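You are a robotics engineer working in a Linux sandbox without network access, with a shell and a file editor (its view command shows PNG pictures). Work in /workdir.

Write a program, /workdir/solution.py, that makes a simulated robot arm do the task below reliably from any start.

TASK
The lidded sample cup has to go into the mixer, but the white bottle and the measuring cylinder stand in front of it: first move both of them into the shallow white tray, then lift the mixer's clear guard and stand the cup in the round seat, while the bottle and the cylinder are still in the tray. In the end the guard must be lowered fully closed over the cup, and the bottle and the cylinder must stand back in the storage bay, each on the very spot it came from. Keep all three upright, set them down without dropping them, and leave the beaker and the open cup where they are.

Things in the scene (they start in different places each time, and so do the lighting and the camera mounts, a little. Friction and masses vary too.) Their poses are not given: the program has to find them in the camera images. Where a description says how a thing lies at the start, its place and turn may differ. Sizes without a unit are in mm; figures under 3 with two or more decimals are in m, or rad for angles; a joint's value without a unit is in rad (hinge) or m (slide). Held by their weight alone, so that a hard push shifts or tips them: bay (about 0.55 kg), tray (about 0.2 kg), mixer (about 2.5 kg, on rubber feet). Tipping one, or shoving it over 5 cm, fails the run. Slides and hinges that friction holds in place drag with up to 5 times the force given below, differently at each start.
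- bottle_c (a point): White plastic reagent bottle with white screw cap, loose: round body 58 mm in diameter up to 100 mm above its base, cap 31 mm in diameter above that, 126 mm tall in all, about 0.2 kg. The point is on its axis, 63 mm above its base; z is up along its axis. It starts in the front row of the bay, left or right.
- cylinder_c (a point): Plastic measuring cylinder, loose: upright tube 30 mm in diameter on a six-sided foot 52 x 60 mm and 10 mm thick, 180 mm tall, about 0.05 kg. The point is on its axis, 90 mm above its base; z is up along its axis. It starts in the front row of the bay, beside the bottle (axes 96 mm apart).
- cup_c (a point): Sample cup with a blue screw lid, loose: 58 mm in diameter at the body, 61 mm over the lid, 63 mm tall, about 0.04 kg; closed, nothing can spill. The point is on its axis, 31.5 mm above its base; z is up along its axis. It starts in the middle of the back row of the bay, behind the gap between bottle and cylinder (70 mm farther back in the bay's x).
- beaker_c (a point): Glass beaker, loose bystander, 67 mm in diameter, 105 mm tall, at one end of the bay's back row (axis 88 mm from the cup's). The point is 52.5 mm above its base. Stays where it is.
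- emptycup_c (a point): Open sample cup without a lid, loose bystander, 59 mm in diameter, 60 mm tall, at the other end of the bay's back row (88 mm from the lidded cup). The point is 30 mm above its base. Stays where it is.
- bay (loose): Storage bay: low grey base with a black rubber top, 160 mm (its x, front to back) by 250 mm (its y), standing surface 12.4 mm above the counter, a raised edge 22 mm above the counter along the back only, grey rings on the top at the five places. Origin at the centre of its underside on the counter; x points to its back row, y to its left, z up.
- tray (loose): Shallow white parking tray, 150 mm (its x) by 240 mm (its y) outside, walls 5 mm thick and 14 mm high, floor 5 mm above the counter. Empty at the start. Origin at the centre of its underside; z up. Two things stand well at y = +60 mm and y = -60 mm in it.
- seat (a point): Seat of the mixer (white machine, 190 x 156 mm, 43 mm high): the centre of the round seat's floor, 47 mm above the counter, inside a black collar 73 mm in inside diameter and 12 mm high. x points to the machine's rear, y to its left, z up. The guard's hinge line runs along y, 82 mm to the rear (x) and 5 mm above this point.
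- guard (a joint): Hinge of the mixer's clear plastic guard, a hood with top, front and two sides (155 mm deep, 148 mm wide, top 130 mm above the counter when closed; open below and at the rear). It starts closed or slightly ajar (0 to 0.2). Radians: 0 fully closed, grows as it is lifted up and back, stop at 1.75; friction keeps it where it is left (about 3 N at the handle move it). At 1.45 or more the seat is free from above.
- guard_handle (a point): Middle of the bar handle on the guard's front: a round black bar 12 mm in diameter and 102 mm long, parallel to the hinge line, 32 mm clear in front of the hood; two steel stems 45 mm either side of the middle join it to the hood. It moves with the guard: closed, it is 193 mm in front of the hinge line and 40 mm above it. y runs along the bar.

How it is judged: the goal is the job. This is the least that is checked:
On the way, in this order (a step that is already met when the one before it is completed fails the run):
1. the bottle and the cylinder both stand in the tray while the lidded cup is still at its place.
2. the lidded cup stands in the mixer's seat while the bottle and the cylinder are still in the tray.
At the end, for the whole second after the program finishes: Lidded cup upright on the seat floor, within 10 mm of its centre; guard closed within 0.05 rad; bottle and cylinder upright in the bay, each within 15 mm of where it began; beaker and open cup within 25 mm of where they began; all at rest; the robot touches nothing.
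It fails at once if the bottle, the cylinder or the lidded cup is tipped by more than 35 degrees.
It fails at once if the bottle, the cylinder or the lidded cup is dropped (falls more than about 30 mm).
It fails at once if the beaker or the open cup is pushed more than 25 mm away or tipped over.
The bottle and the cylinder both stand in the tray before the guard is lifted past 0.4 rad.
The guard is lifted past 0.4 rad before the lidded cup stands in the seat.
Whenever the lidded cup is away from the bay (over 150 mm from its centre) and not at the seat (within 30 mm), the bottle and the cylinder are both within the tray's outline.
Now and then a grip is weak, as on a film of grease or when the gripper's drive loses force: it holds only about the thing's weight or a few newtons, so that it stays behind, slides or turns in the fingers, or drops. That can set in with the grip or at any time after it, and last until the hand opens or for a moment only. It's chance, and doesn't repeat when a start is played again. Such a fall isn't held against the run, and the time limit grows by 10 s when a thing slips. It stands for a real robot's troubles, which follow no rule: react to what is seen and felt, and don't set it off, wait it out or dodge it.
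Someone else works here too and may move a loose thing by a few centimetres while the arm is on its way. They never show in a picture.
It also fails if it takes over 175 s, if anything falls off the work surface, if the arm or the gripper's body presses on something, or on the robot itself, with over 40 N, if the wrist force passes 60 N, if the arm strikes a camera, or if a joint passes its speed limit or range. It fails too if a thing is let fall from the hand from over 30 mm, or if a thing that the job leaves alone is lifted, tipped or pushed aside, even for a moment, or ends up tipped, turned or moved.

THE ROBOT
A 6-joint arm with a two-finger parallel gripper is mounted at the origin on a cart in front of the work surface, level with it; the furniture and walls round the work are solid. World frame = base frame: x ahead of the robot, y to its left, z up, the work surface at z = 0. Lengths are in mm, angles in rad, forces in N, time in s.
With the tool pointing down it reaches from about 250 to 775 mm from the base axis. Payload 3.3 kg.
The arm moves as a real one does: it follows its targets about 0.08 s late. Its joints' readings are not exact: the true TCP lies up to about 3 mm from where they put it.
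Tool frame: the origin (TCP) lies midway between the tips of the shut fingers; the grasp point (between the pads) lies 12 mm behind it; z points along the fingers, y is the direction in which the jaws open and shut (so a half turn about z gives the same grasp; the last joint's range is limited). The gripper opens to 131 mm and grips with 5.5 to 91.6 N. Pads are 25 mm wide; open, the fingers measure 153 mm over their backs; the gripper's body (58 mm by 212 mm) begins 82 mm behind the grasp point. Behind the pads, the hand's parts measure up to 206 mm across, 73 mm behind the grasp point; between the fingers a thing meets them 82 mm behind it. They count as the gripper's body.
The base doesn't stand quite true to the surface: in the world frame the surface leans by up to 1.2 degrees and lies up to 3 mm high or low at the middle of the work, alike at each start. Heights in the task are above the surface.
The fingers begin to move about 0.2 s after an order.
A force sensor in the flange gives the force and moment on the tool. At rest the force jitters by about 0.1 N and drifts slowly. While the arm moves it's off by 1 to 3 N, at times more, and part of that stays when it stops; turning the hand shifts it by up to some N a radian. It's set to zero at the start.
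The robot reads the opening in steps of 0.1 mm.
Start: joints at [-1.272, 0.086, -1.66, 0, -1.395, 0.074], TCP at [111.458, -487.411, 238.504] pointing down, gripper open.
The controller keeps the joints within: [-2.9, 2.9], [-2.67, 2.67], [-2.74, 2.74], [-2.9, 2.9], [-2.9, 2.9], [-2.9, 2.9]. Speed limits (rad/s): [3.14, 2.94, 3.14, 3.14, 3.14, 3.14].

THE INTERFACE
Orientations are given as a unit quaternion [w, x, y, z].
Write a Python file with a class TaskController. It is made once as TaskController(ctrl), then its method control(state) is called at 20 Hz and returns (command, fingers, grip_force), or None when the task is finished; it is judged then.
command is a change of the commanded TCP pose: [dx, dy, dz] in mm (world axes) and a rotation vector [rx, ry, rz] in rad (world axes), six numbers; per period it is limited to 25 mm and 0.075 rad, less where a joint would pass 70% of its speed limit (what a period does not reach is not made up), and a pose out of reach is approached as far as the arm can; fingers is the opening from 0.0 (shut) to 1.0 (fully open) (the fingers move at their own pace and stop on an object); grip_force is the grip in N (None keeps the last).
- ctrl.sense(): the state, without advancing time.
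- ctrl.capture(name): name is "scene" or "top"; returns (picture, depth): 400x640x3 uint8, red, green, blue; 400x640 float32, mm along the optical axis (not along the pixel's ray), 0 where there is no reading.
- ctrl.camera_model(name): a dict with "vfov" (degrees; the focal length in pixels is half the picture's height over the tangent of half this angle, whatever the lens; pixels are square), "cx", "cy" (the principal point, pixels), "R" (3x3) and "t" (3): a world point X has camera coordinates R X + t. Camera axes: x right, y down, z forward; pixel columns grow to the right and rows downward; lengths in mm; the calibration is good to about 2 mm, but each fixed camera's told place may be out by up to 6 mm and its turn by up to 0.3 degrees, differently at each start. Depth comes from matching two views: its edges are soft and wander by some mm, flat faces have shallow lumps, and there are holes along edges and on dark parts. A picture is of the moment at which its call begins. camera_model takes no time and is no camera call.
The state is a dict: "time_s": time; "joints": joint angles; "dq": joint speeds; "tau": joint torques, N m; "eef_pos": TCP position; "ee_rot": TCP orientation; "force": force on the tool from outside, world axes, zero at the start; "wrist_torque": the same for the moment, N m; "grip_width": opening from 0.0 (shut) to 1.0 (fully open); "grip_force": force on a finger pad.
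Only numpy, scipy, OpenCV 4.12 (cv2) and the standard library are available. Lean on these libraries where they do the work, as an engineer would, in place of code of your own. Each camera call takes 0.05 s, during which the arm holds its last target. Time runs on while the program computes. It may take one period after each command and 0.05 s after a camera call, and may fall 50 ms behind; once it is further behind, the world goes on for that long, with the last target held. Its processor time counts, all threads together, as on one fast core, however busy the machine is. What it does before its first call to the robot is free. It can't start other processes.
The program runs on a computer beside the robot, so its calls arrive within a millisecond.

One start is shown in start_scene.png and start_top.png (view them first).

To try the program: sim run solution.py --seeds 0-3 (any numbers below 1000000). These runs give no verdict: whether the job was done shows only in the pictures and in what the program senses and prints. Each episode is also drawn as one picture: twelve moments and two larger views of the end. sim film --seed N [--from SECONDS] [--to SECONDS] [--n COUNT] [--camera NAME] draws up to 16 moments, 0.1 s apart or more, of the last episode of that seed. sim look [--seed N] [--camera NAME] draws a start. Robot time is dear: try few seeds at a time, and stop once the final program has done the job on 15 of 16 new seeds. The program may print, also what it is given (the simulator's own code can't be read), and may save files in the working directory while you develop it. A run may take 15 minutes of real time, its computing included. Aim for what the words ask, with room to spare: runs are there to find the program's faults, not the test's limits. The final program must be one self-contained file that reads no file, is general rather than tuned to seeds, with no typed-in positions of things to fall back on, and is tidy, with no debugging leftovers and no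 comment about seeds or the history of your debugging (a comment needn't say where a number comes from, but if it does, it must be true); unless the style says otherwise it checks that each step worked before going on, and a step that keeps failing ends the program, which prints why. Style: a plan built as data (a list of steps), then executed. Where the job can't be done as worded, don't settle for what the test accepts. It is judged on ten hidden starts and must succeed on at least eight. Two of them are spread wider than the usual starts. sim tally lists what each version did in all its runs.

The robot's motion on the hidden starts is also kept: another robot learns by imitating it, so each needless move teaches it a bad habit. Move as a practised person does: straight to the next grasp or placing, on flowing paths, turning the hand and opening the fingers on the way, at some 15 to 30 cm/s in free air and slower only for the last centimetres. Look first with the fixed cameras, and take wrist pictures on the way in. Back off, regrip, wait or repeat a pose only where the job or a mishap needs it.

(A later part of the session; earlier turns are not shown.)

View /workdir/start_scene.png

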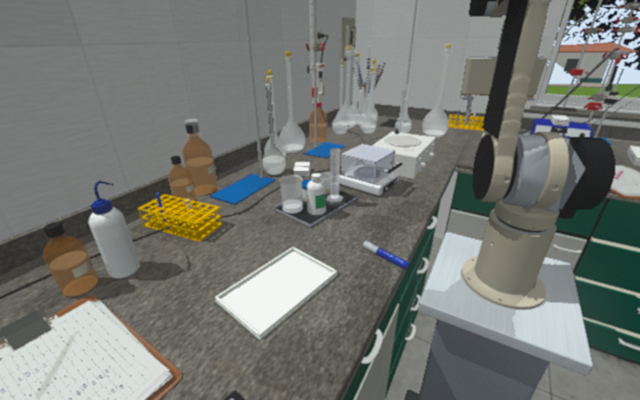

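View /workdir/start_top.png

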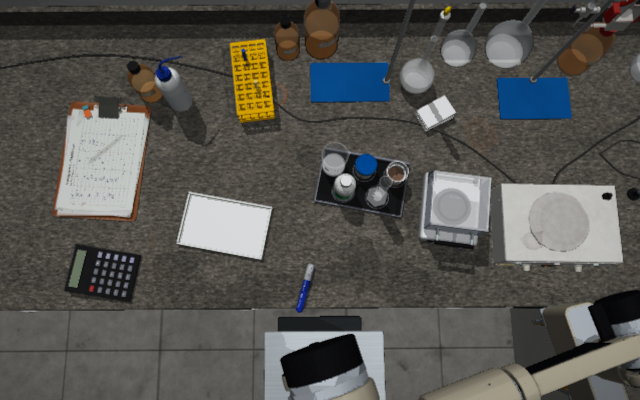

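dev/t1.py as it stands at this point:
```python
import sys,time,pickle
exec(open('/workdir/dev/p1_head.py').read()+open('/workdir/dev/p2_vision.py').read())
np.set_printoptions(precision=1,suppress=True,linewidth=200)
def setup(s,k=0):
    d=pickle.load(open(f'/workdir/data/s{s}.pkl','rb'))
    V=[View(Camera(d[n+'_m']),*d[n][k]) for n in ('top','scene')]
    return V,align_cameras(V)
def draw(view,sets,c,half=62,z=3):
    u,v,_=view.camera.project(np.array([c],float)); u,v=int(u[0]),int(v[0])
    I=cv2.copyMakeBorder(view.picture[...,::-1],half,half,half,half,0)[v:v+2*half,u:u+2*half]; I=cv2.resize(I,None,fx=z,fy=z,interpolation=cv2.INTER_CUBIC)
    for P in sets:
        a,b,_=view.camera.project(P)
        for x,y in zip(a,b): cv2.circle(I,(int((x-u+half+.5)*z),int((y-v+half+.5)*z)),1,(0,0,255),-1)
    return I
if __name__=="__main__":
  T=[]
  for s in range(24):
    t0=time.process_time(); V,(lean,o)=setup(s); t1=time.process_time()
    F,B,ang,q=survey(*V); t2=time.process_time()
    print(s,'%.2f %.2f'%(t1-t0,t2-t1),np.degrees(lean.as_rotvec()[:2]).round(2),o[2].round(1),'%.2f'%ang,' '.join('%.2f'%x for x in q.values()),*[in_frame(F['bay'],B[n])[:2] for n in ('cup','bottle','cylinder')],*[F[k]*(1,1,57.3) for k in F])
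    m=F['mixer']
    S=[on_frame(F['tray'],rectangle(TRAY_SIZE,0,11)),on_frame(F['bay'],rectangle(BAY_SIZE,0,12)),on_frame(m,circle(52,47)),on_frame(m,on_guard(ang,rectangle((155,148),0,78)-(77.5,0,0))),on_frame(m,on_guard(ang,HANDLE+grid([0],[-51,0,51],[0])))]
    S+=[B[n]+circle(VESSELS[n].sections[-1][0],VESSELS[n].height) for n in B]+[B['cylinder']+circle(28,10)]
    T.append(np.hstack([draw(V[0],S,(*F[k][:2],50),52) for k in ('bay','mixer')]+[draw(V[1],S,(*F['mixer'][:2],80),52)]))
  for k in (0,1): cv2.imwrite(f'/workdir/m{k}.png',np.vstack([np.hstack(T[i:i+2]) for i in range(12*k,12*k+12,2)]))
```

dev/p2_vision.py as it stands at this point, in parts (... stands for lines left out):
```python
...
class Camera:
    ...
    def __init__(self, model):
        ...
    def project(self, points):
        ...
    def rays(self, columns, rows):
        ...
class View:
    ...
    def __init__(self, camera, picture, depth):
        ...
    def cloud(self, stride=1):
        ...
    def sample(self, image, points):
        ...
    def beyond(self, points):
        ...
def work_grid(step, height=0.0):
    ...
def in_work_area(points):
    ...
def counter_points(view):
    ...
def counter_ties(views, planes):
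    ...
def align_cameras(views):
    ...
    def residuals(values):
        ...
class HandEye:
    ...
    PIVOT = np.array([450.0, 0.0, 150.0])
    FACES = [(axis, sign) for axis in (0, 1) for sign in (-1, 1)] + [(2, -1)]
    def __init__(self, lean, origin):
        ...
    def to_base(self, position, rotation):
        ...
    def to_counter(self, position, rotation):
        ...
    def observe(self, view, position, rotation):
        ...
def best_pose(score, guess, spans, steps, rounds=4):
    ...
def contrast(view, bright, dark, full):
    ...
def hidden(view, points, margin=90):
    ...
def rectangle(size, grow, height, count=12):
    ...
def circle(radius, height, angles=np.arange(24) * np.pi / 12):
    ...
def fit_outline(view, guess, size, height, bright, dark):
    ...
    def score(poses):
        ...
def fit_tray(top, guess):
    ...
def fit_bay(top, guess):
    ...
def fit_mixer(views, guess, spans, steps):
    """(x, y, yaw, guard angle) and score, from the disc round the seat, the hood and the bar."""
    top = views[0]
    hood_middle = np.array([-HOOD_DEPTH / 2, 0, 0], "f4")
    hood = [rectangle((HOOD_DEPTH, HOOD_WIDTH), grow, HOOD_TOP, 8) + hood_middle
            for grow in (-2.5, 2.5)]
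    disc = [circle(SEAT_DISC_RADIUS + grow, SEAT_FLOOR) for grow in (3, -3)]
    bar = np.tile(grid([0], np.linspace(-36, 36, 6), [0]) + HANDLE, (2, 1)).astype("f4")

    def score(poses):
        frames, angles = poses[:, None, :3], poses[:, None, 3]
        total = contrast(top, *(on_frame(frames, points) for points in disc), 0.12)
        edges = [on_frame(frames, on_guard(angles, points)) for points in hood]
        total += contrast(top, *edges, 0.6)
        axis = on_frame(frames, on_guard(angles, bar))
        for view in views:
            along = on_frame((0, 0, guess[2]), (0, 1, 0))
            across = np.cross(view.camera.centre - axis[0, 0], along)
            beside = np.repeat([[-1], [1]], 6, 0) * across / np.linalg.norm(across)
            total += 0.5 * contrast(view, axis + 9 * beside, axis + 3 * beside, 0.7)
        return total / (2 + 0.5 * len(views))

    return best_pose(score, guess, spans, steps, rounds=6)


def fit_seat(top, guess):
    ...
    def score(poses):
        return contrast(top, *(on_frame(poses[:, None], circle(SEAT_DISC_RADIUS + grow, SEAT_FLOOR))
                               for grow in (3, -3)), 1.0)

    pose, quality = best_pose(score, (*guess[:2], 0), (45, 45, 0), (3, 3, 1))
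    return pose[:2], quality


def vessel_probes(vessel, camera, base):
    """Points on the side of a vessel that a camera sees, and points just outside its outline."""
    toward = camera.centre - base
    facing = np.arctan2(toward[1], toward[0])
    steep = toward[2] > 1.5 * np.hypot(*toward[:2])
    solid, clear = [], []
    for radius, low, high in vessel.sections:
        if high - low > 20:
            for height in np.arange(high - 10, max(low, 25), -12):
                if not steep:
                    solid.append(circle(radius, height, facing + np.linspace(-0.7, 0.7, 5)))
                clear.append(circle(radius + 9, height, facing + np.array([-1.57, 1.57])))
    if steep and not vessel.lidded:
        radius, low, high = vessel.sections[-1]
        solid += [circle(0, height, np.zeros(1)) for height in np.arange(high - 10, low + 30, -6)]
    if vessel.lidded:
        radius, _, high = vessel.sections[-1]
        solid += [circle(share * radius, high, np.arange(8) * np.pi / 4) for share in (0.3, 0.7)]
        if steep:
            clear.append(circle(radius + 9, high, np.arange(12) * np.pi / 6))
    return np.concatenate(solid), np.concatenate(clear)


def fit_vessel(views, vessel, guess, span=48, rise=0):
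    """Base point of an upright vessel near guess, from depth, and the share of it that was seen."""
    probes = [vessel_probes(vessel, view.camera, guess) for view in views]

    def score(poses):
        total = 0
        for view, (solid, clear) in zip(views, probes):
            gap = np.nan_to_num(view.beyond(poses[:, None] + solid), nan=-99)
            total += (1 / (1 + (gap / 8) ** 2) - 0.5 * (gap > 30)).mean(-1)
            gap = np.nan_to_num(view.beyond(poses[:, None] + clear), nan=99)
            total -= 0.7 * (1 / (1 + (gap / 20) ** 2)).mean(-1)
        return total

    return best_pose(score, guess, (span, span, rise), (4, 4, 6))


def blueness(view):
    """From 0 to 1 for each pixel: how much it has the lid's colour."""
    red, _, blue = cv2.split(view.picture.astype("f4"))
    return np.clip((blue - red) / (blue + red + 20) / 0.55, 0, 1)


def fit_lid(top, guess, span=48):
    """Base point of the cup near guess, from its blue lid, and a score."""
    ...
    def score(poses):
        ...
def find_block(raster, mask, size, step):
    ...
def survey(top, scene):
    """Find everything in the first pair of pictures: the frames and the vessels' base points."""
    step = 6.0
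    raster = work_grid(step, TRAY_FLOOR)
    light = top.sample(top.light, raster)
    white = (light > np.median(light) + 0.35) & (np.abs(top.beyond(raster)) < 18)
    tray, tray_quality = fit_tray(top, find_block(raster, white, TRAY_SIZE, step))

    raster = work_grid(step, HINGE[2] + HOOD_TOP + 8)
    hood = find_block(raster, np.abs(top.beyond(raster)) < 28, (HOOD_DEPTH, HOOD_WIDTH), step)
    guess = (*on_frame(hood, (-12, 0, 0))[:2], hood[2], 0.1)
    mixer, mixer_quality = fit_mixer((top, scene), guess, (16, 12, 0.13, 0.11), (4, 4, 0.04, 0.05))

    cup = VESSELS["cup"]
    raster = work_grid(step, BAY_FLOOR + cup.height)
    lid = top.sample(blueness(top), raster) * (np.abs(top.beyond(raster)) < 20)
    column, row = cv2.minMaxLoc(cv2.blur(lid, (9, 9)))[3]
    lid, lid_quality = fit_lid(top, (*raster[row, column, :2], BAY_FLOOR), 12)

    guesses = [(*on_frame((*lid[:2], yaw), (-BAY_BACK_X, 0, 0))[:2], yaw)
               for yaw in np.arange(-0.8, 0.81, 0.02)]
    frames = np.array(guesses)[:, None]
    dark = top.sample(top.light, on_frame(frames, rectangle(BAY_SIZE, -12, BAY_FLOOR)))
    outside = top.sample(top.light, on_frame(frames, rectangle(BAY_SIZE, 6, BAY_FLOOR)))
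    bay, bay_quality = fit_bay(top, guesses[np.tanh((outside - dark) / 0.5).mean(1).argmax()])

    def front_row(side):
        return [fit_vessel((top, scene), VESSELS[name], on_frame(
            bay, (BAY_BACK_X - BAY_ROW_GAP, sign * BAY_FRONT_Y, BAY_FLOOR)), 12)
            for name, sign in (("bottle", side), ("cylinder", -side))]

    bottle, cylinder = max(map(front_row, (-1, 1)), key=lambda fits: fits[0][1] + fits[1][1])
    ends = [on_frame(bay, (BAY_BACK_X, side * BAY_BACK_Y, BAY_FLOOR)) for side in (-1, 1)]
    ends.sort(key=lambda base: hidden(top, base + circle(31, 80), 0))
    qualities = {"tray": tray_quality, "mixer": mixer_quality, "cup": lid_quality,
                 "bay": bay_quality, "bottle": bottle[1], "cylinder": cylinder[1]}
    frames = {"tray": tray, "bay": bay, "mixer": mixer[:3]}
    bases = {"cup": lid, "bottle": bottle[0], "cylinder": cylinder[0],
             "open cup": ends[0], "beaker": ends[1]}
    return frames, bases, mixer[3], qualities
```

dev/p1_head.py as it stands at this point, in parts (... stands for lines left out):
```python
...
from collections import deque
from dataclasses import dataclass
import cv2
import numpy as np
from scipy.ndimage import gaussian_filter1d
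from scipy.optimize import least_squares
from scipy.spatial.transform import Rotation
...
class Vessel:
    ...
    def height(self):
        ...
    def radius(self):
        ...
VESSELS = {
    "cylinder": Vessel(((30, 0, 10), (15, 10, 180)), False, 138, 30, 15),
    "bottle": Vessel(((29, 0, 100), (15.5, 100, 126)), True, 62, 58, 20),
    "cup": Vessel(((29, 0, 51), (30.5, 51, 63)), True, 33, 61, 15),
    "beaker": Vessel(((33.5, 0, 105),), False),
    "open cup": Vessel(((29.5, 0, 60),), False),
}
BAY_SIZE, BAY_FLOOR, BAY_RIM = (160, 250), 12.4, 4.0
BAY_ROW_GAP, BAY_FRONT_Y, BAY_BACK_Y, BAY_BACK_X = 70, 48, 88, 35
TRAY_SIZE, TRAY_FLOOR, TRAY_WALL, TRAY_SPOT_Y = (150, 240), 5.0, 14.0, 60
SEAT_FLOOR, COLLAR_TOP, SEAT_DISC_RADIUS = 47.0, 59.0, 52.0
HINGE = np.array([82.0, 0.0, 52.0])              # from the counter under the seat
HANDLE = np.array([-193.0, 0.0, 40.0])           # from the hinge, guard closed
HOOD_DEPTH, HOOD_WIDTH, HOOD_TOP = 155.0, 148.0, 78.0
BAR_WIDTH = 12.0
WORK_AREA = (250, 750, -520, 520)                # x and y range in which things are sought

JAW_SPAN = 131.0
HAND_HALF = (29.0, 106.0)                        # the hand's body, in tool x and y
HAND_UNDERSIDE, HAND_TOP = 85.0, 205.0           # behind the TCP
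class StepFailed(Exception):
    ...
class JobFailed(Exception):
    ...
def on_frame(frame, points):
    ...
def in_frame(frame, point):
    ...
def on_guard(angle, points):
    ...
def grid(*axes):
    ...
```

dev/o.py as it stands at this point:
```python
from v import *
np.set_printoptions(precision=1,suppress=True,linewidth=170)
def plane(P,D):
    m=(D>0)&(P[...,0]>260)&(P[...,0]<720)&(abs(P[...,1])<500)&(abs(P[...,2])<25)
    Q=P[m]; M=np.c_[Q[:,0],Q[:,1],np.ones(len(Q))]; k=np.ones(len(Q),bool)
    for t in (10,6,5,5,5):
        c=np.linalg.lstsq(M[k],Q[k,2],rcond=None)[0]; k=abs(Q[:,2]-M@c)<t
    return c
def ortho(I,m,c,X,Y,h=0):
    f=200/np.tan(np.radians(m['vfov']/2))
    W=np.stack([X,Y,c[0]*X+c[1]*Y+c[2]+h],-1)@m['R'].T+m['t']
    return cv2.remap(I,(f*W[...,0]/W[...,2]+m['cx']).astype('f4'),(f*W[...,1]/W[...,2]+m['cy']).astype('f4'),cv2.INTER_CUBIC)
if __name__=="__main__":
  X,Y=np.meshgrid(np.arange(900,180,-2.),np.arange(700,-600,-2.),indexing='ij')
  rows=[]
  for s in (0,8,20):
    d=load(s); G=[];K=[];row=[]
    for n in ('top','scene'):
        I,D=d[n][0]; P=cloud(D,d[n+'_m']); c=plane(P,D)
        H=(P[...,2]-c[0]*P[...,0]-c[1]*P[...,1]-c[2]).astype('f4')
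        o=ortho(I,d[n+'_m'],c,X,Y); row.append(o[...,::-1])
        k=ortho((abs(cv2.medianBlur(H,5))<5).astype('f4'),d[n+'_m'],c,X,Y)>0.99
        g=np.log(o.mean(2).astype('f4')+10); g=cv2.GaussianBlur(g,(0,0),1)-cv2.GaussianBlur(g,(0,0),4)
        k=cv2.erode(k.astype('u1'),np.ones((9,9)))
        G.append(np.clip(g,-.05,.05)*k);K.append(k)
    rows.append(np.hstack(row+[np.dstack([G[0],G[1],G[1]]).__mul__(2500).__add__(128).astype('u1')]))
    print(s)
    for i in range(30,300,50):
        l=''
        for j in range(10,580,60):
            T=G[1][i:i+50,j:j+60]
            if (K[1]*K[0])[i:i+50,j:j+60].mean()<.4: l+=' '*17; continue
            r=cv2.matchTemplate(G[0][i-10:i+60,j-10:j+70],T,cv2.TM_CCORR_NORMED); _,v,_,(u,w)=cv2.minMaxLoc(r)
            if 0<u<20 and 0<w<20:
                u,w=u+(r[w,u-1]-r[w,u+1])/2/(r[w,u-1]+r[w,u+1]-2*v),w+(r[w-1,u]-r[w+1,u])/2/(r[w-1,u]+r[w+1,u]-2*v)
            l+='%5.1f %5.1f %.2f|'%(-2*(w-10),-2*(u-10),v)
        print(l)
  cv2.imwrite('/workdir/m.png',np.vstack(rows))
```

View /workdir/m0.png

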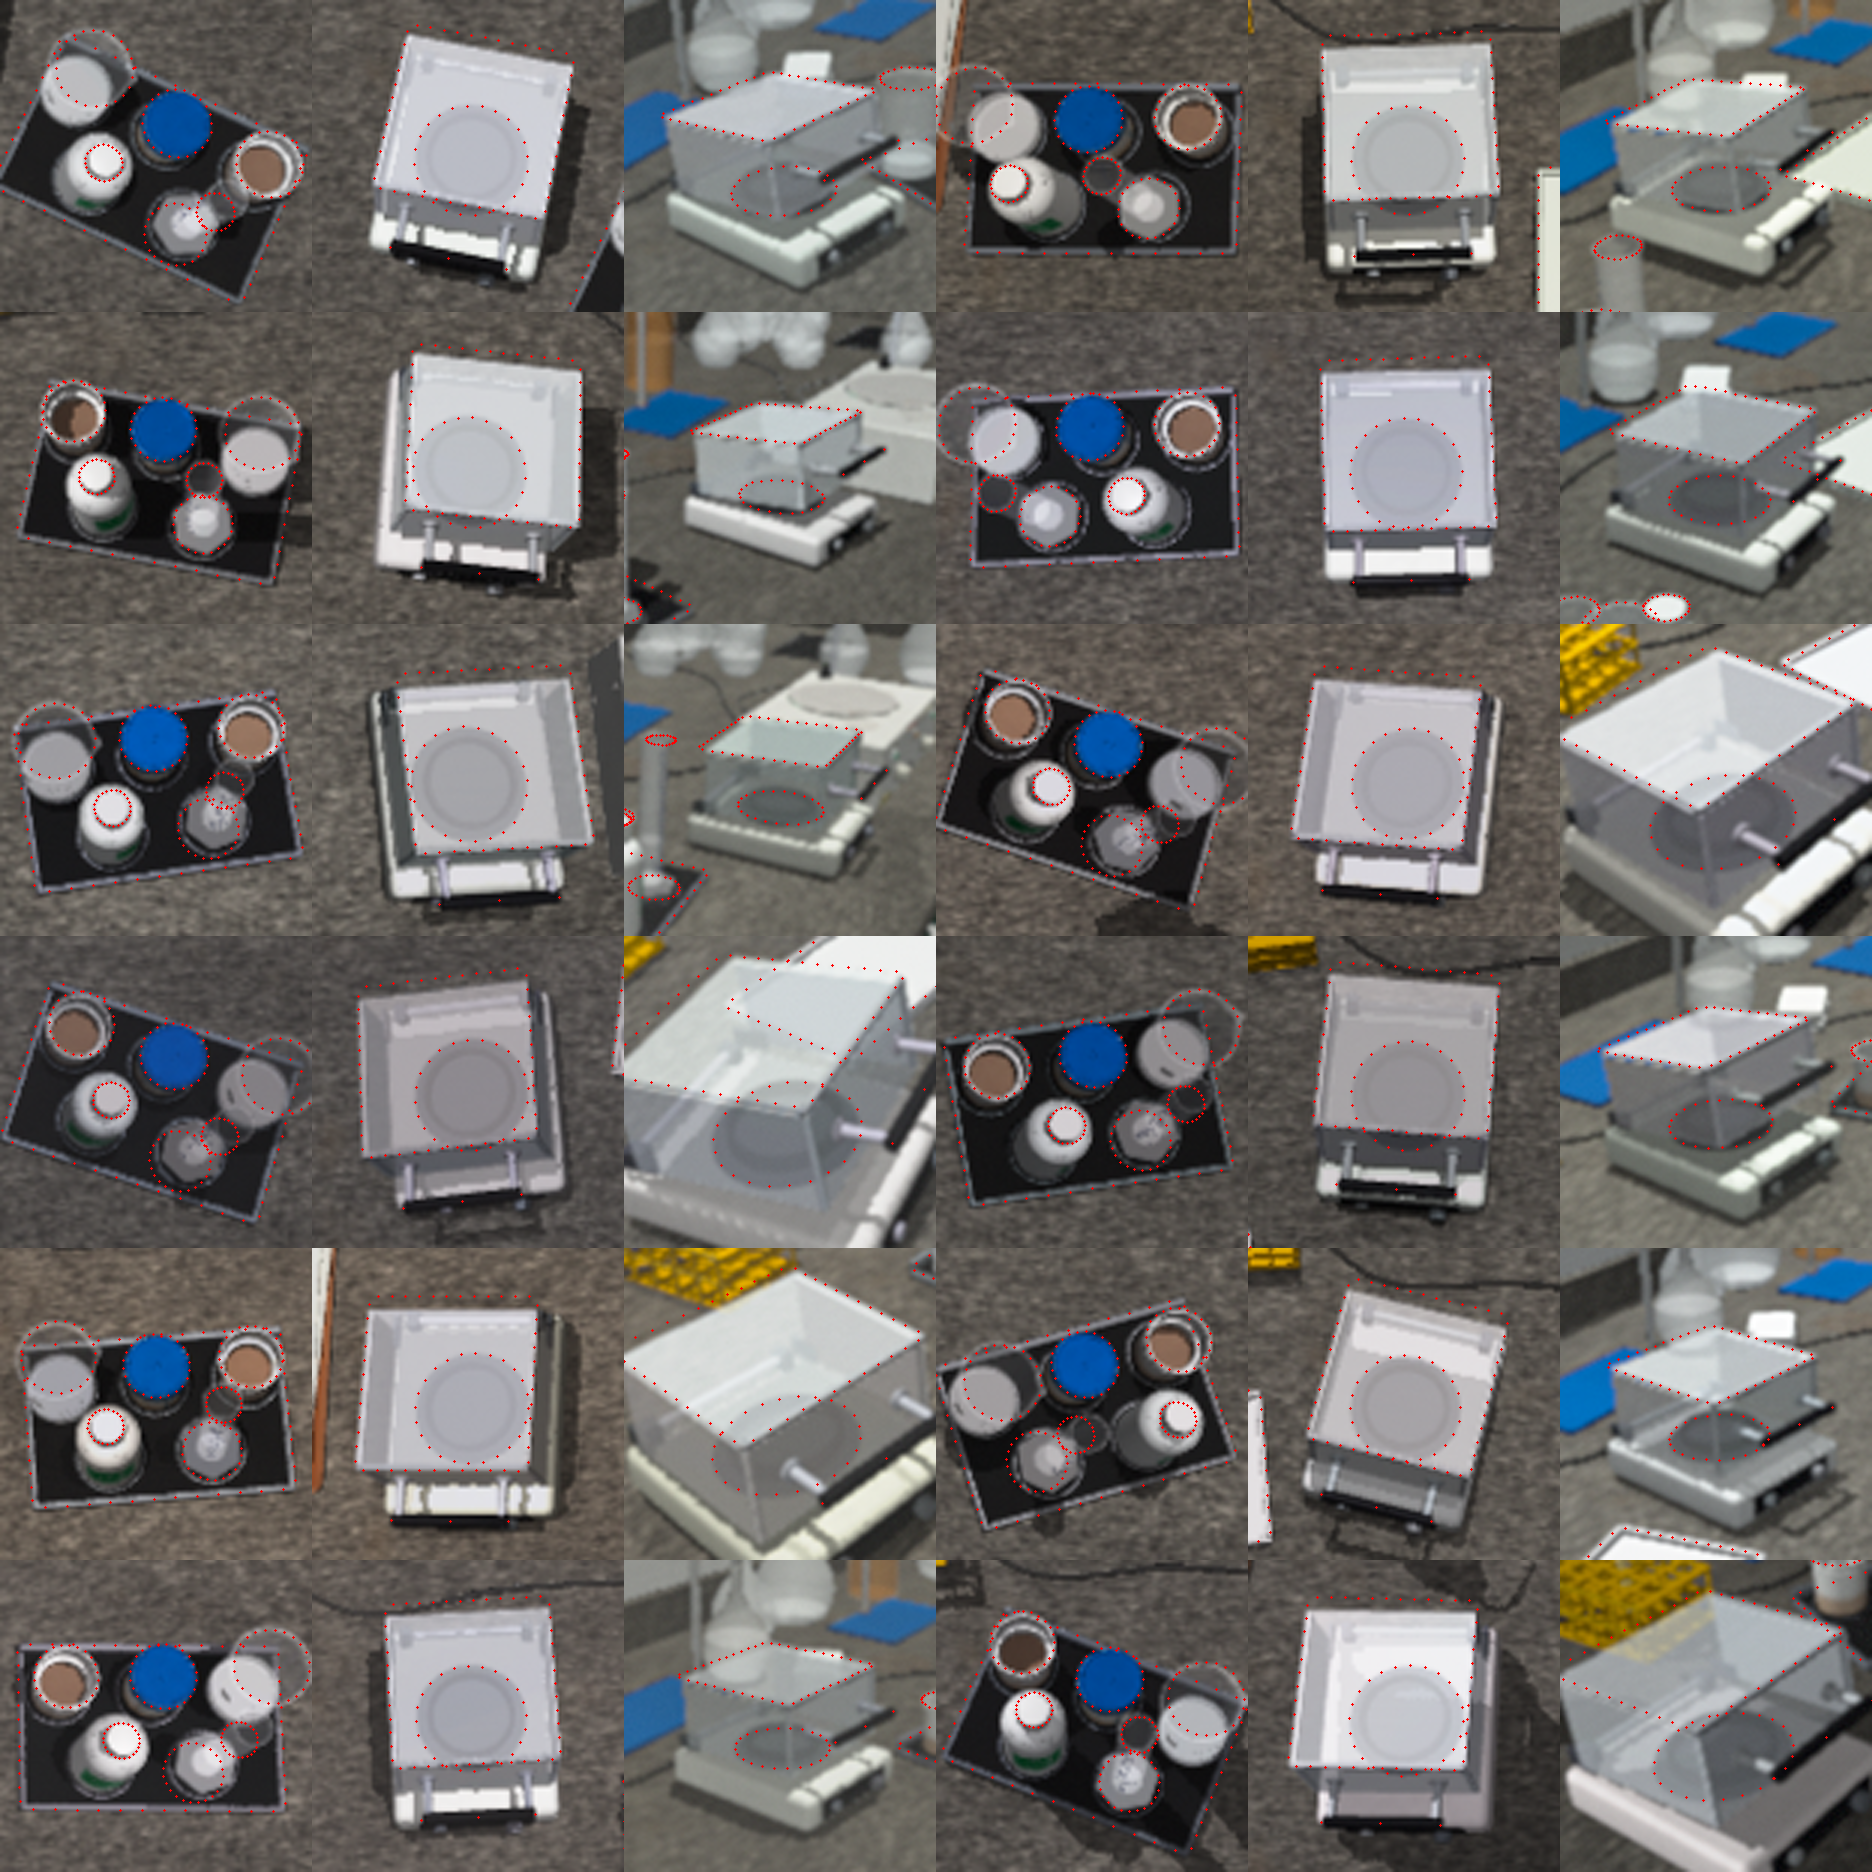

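```bash
cd /workdir; cat > dev/t2.py <<'E'
from t1 import *
rows=[]
for s in range(24):
    V,_=setup(s); F,B,ang,q=survey(*V); top,sc=V
    c,qq=best_pose(lambda p:contrast(top,on_frame(p[:,None],circle(24,22)),on_frame(p[:,None],circle(32,16)),1.0),(*B['cylinder'][:2],0),(20,20,0),(2,2,1))
    c[2]=12.4
    o=[]; ims=[]
    for name,b,r,hs in (('c',c,15,np.arange(130,175,5)),('b',B['bottle'],29,np.arange(60,92,5))):
        d=sc.camera.centre-b; dist=np.hypot(*d[:2]); u=np.r_[d[:2]/dist,0]; w=np.array([-u[1],u[0],0])
        P=b+grid(np.arange(200,0,-2.),np.arange(-50,50,2.))@np.array([[0,0,1],w]); P=P.reshape(100,50,3)
        g=sc.beyond(P); im=cv2.applyColorMap(np.clip((np.nan_to_num(g)+45)/90*255,0,255).astype('u1'),cv2.COLORMAP_TURBO); im[np.isnan(g)]=0; im[:,25]//=2
        ims+=[im,sc.sample(sc.picture,P)[...,::-1]]
        o.append(np.nanmedian(sc.beyond((b+u*r+grid([0],[0],hs))[None])))
    print(s,in_frame(F['bay'],c)[:2],round(qq,2),int(dist),np.array(o))
    rows.append(cv2.resize(np.hstack(ims),None,fx=2.4,fy=2.4,interpolation=0))
cv2.imwrite('/workdir/m.png',np.vstack([np.hstack(rows[i:i+4]) for i in range(0,24,4)]))
E
cd dev; OMP_NUM_THREADS=1 python3 t2.py
```

View /workdir/m.png

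```text
0 [-36.5 -51.1] 0.62 909 [-0.4  3.2]
1 [-38.5 -43.7] 0.69 468 [0.1 0.6]
2 [-32.9 -48.5] 0.72 761 [-2.9 -0.2]
3 [-34.4  51.8] 0.64 525 [0.9 1.1]
4 [-32.4 -51.1] 0.63 830 [-1.2 -0.4]
5 [-32.  -45.9] 0.57 1000 [1.3 1.9]
6 [-32.  -49.6] 0.5 959 [-3.  -0.2]
7 [-32.2 -48.9] 0.61 972 [-4.3  1.9]
8 [-32.3 -46.4] 0.55 833 [1.1 1.1]
9 [-31.4  49. ] 0.63 1119 [  0.3 -81.9]
10 [-33.5 -50.8] 0.66 1018 [-4.2 -1.1]
11 [-35.7 -45.8] 0.75 837 [-0.4 -2. ]
12 [-38.8  45.9] 0.61 1043 [ -3.4 -84.9]
13 [-36.1  51.3] 0.6 1050 [1.3 1.4]
14 [-37.4  50.6] 0.62 532 [  2.5 -57.2]
15 [-32.8  43.4] 0.55 848 [-3.6  0. ]
16 [-33.7  51.6] 0.65 1037 [-0.9 -0.9]
17 [-32.6  50.8] 0.62 870 [-0.1  1.8]
18 [-33.2 -46.3] 0.64 798 [-0.8  0.1]
19 [-33.5 -44.8] 0.59 514 [-2.7 -1.3]
20 [-37.7  44.7] 0.7 922 [-2.8  0.3]
21 [-35.4  51.3] 0.53 1041 [ 1.1 -1.6]
22 [-36.7  43.7] 0.57 1113 [-0.4 -1.2]
23 [-35.2  45. ] 0.63 753 [-4.5 -0.9]
```

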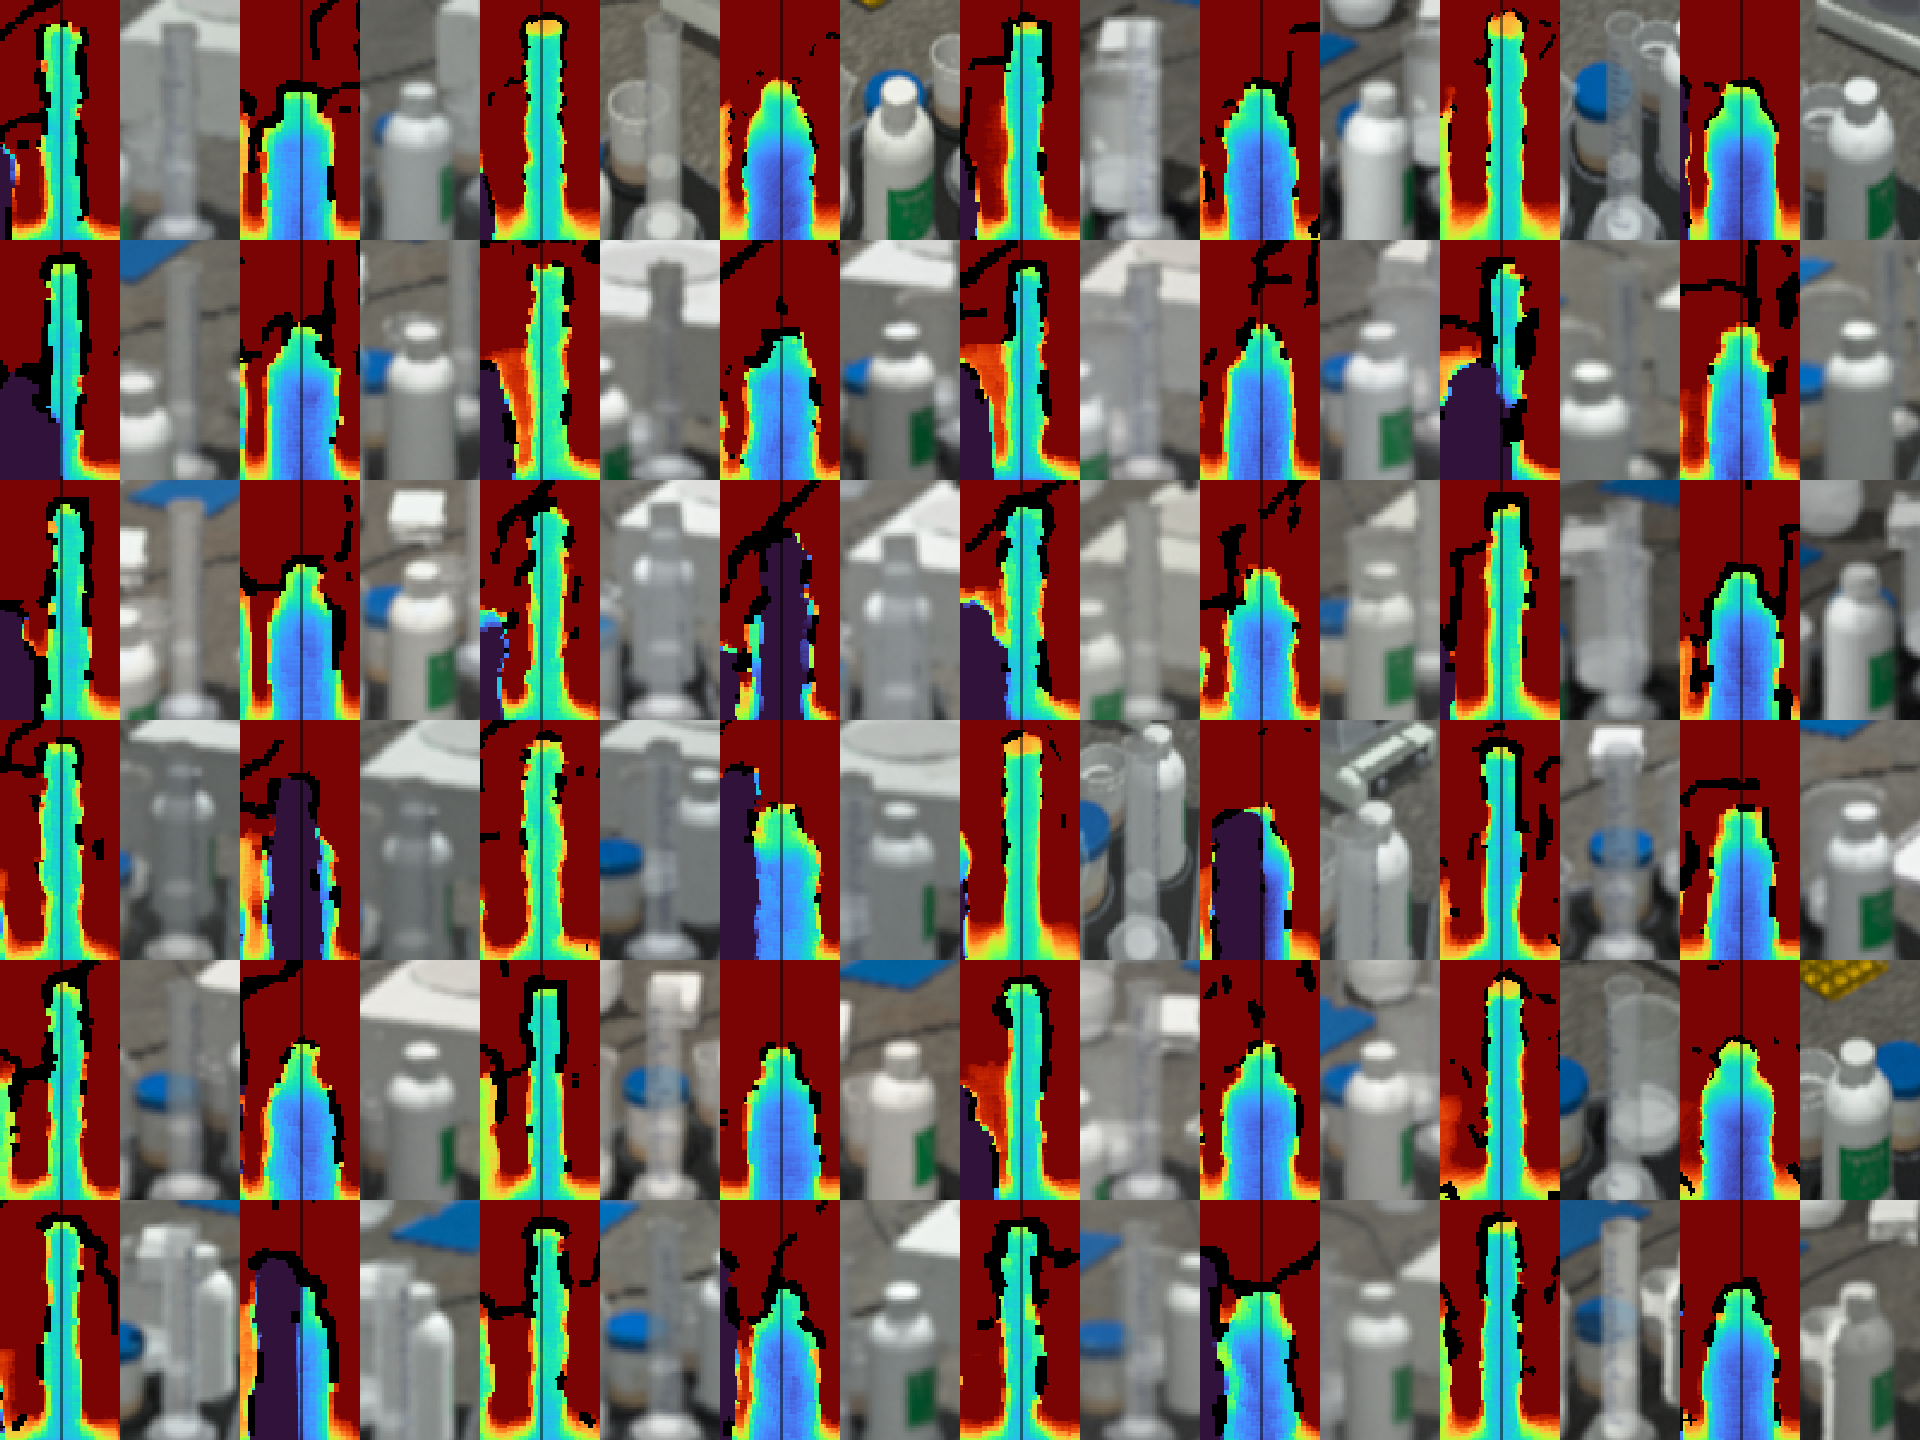

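```bash
cd /workdir/dev; python3 - <<'E'
t=open('p2_vision.py').read()
a=t.index('def vessel_probes'); b=t.index('def blueness')
t=t[:a]+'''def vessel_probes(vessel, camera, base):
    """Points on the part of a vessel that a camera sees, and points just outside its outline."""
    toward = camera.centre - base
    if toward[2] > 1.5 * np.hypot(*toward[:2]):
        radius, _, high = vessel.sections[-1]
        solid = [circle(share * radius, high - 2) for share in (0.3, 0.7)]
        if vessel.radius > radius + 10:
            solid.append(circle(vessel.radius - 6, vessel.sections[-1][1] - 6))
        return np.concatenate(solid), circle(vessel.radius + 12, high - 20)
    facing = np.arctan2(toward[1], toward[0])
    solid, clear = [], []
    for radius, low, high in vessel.sections:
        for height in np.arange(high - 14, max(low, 25), -10):
            solid.append(circle(radius, height, facing + np.linspace(-0.8, 0.8, 5)))
            clear += [circle(radius + gap, height, facing + np.array([-np.pi / 2, np.pi / 2]))
                      for gap in (2, 5, 9)]
    return np.concatenate(solid), np.concatenate(clear)


def fit_vessel(views, vessel, guess, span=48, rise=0):
    """Base point of an upright vessel near guess, from depth, and how well the best view fits."""
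    probes = [vessel_probes(vessel, view.camera, guess) for view in views]

    def agreement(view, points):
        gap = np.nan_to_num(view.beyond(points), nan=-999)
        return 1 / (1 + (gap / 8) ** 2), gap

    def score(poses):
        total = 0
        for view, (solid, clear) in zip(views, probes):
            fits, gap = agreement(view, poses[:, None] + solid)
            total += (fits + 0.3 * (gap < -40)).mean(-1)
            gap = agreement(view, poses[:, None] + clear)[1]
            total -= 0.5 * (np.abs(gap) < 35).mean(-1)
        return total

    pose = best_pose(score, guess, (span, span, rise), (4, 4, 6))[0]
    return pose, max(float(agreement(view, pose + solid[None])[0].mean())
                     for view, (solid, _) in zip(views, probes))


'''+t[b:]
t=t.replace('''    hood_middle = np.array([-HOOD_DEPTH / 2, 0, 0], "f4")
    hood = [rectangle((HOOD_DEPTH, HOOD_WIDTH), grow, HOOD_TOP, 8) + hood_middle
''','''    hood_middle = np.array([HOOD_TOP_SIZE[0] / 2 - HOOD_DEPTH, 0, 0], "f4")
    hood = [rectangle(HOOD_TOP_SIZE, grow, HOOD_TOP, 8) + hood_middle
''').replace('(HOOD_DEPTH, HOOD_WIDTH), step','HOOD_TOP_SIZE, step')
t=t.replace("fit_vessel((top, scene), VESSELS[name], on_frame(","fit_vessel((top, scene) if VESSELS[name].lidded else (scene,), VESSELS[name], on_frame(")
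open('p2_vision.py','w').write(t)
t=open('p1_head.py').read()
t=t.replace("HOOD_DEPTH, HOOD_WIDTH, HOOD_TOP = 155.0, 148.0, 78.0","HOOD_DEPTH, HOOD_TOP, HOOD_TOP_SIZE = 155.0, 78.0, (148.0, 148.0)")
open('p1_head.py','w').write(t)
E
cat > t3.py <<'E'
from t1 import *
E=[]
for s in range(24):
    V,_=setup(s); F,B,ang,q=survey(*V); top,sc=V
    c,qq=best_pose(lambda p:contrast(top,on_frame(p[:,None],circle(24,22)),on_frame(p[:,None],circle(32,16)),1.0),(*B['cylinder'][:2],0),(20,20,0),(2,2,1))
    off=np.array([20,-17,0]); t0=time.process_time()
    r=[fit_vessel(v,VESSELS[n],B[n]+off) for v,n in (([sc],'cylinder'),([sc],'bottle'),([top],'bottle'),([sc],'cup'),([top],'cup'))]
    dt=time.process_time()-t0
    e=[(r[0][0]-c)[:2],(r[1][0]-B['bottle'])[:2],(r[2][0]-B['bottle'])[:2],(r[3][0]-B['cup'])[:2],(r[4][0]-B['cup'])[:2]]
    m2=fit_mixer([top],(*F['mixer'],ang),(3,3,.02,.1),(3,3,.02,.02))[0]; m3=fit_mixer(setup(s,1)[0],(*F['mixer'],ang),(3,3,.02,.1),(3,3,.02,.02))[0]
    print(s,*['%5.1f %5.1f %.2f|'%(*a,b[1]) for a,b in zip(e,r)],in_frame(F['bay'],B['bottle'])[:2],'%.3f | %.2f %.3f %.3f %.3f'%(dt,q['mixer'],ang,m2[3],m3[3]),(m3[:3]-F['mixer'])*(1,1,57))
E
OMP_NUM_THREADS=1 python3 t3.py; python3 t1.py >/dev/null
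```

View /workdir/m1.png

```text
0   0.5   1.1 0.83|   2.2  -0.0 0.92|  -1.0  -1.0 0.83| -18.6 -66.4 0.33|   0.9  -0.4 0.96| [-40.2  47.5] 0.013 | 0.67 0.110 0.101 0.109 [ 0.1 -0.1 -0.1]
1  -2.5  -3.0 0.96|   1.9   1.1 0.96|  -1.4  -1.9 0.80|  15.3 -68.3 0.49|   2.1   1.0 0.91| [-38.  47.] 0.014 | 0.74 0.127 0.128 0.127 [ 0.  -0.1 -0.1]
2  -4.5   0.6 0.89|   0.0   0.8 0.95|  -0.5  -2.4 0.79|  -0.6 -61.5 0.29|  -1.0  -1.6 0.91| [-37.6  47.4] 0.013 | 0.67 0.136 0.131 0.137 [0. 0. 0.]
3  -2.5  -3.3 0.95|   0.0  -0.1 0.96|  -1.4   1.3 0.87|   0.6  -0.1 0.60|   1.0  -1.9 0.93| [-36.  -46.5] 0.013 | 0.61 0.041 0.026 0.040 [ 0.  0. -0.]
4  -2.9   2.0 0.66|  -0.3   0.9 0.94|  -0.9  -3.1 0.79|   7.1  12.5 0.38|   1.8  -0.1 0.91| [-35.6  48.1] 0.013 | 0.68 0.052 0.038 0.048 [0.2 0.  0.1]
5  -5.5  -2.2 0.87|   0.5  -0.7 0.89|   0.9   1.5 0.82|   2.4  -1.5 0.39|  -1.8  -2.1 0.93| [-34.5  49.2] 0.013 | 0.74 0.038 0.020 0.039 [ 0.  -0.1 -0.2]
6  -3.7   3.2 0.81|  -0.4   1.6 0.91|  -0.9  -1.5 0.82|  22.0   7.3 0.41|  -1.3  -0.5 0.96| [-35.5  47.8] 0.014 | 0.67 0.116 0.113 0.116 [-0.1  0.  -0.2]
7  -4.3   0.1 0.47|   0.0   0.4 0.83|   0.0  -1.5 0.85| -16.9  -9.0 0.39|  -0.4  -1.0 0.92| [-37.9  49.3] 0.013 | 0.69 0.144 0.146 0.143 [ 0.   0.1 -0.1]
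8  -5.2  -1.5 0.85|   2.0   0.4 0.92|   0.0   0.5 0.82|  -9.5   4.8 0.40|   0.0  -1.5 0.92| [-38.5  50.1] 0.013 | 0.68 0.016 0.006 0.016 [ 0.1  0.  -0.2]
9  -4.0  -1.9 0.83|   2.4  -5.0 0.14|  -0.6  -0.0 0.82| -24.0 -37.5 0.22|  -2.4   0.4 0.93| [-38.  -43.2] 0.013 | 0.65 0.015 -0.001 0.008 [1.4 0.1 0.1]
10  -2.1   1.9 0.87|  -0.5  -0.4 0.90|   3.9   0.9 0.77|  -8.0   4.4 0.38|  -3.0  -2.8 0.92| [-36.8  50.8] 0.013 | 0.66 0.057 0.055 0.058 [ 0.2 -0.4  0. ]
11  -2.4  -2.1 0.85|  -1.1   1.1 0.92|   4.9  -1.5 0.75|  -0.9 -59.6 0.26|  -1.5   2.4 0.88| [-38.9  44.5] 0.013 | 0.72 0.089 0.087 0.090 [0. 0. 0.]
12  -0.8   1.3 0.86|  44.5 -31.0 0.26|   3.3   0.2 0.82| -20.9 -57.7 0.33|   1.9   2.7 0.90| [-37.6 -49.8] 0.013 | 0.71 0.039 0.041 0.040 [-0.2  0.2  0.1]
13  -1.8  -2.3 0.83|  -3.4  -2.3 0.82|   0.0  -0.1 0.83|  -2.5  -2.6 0.57|  -4.9   4.8 0.89| [-37.8 -45.9] 0.013 | 0.67 0.112 0.099 0.113 [-0.2 -0.1 -0. ]
14   1.2  -2.1 0.93|  -1.4   2.0 0.37|   0.0   2.1 0.80|   0.9  -1.9 0.32|   0.0  -2.9 0.93| [-36.3 -50.9] 0.012 | 0.66 0.076 0.068 0.076 [-0.4  0.1  0.3]
15  -2.0   2.7 0.85|  -1.4  -0.4 0.87|   0.0  -0.7 0.82|   8.7 -62.6 0.28|  -3.5  -2.0 0.94| [-37.8 -49.2] 0.013 | 0.66 0.059 0.053 0.059 [0.  0.  0.4]
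16  -3.9  -0.1 0.81|   1.9   0.9 0.89|   0.0  -1.9 0.79|   5.5  -1.1 0.55|  -2.2   1.2 0.91| [-38.2 -49.3] 0.014 | 0.68 0.046 0.047 0.045 [0.  0.3 0.2]
17  -4.5  -1.3 0.82|  -2.3   0.4 0.91|   0.3  -0.0 0.88|  -2.4  -1.0 0.24|  -0.9   1.3 0.87| [-36.9 -48.5] 0.012 | 0.66 0.132 0.114 0.132 [ 0.   0.  -0.1]
18  -4.7  -0.7 0.88|   0.5  -0.1 0.96|  -0.9   0.4 0.81|   0.1   3.6 0.39|  -1.7  -4.1 0.91| [-36.8  50.5] 0.012 | 0.69 0.054 0.046 0.051 [ 0.2 -0.2  0.2]
19  -2.7  -1.7 0.94|  -1.0   1.4 0.96|  -0.5  -1.5 0.82|  -1.1  -1.6 0.59|  -2.4   1.1 0.86| [-34.3  47.9] 0.013 | 0.71 0.143 0.141 0.142 [0.  0.1 0.4]
20  -2.3   1.6 0.85|   0.9  -1.3 0.53|  -1.2   0.4 0.81|  12.5 -65.0 0.24|  -2.4  -0.5 0.86| [-39.8 -45.2] 0.013 | 0.65 0.156 0.155 0.155 [ 0.1 -0.4  0.2]
21  -6.5  -1.6 0.77|  -0.1   0.4 0.87|   4.0   1.9 0.70|   7.5   1.9 0.57|  -1.4  -2.6 0.92| [-38.  -46.8] 0.013 | 0.62 0.123 0.122 0.124 [0.  0.  0.2]
22  -1.4   1.8 0.78|   1.1   3.5 0.86|  -0.5  -0.5 0.80|  -4.3   1.3 0.75|   2.0   0.9 0.95| [-38.9 -48.8] 0.013 | 0.61 0.177 0.174 0.178 [0.  0.  0.1]
23  -1.5   3.0 0.92|   0.0  -0.0 0.95|  -0.3  -1.0 0.80|  -3.0  -1.0 0.41|  -3.4   1.6 0.94| [-37.2 -48.2] 0.013 | 0.62 0.114 0.114 0.113 [-0.1  0.1 -0.1]
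```

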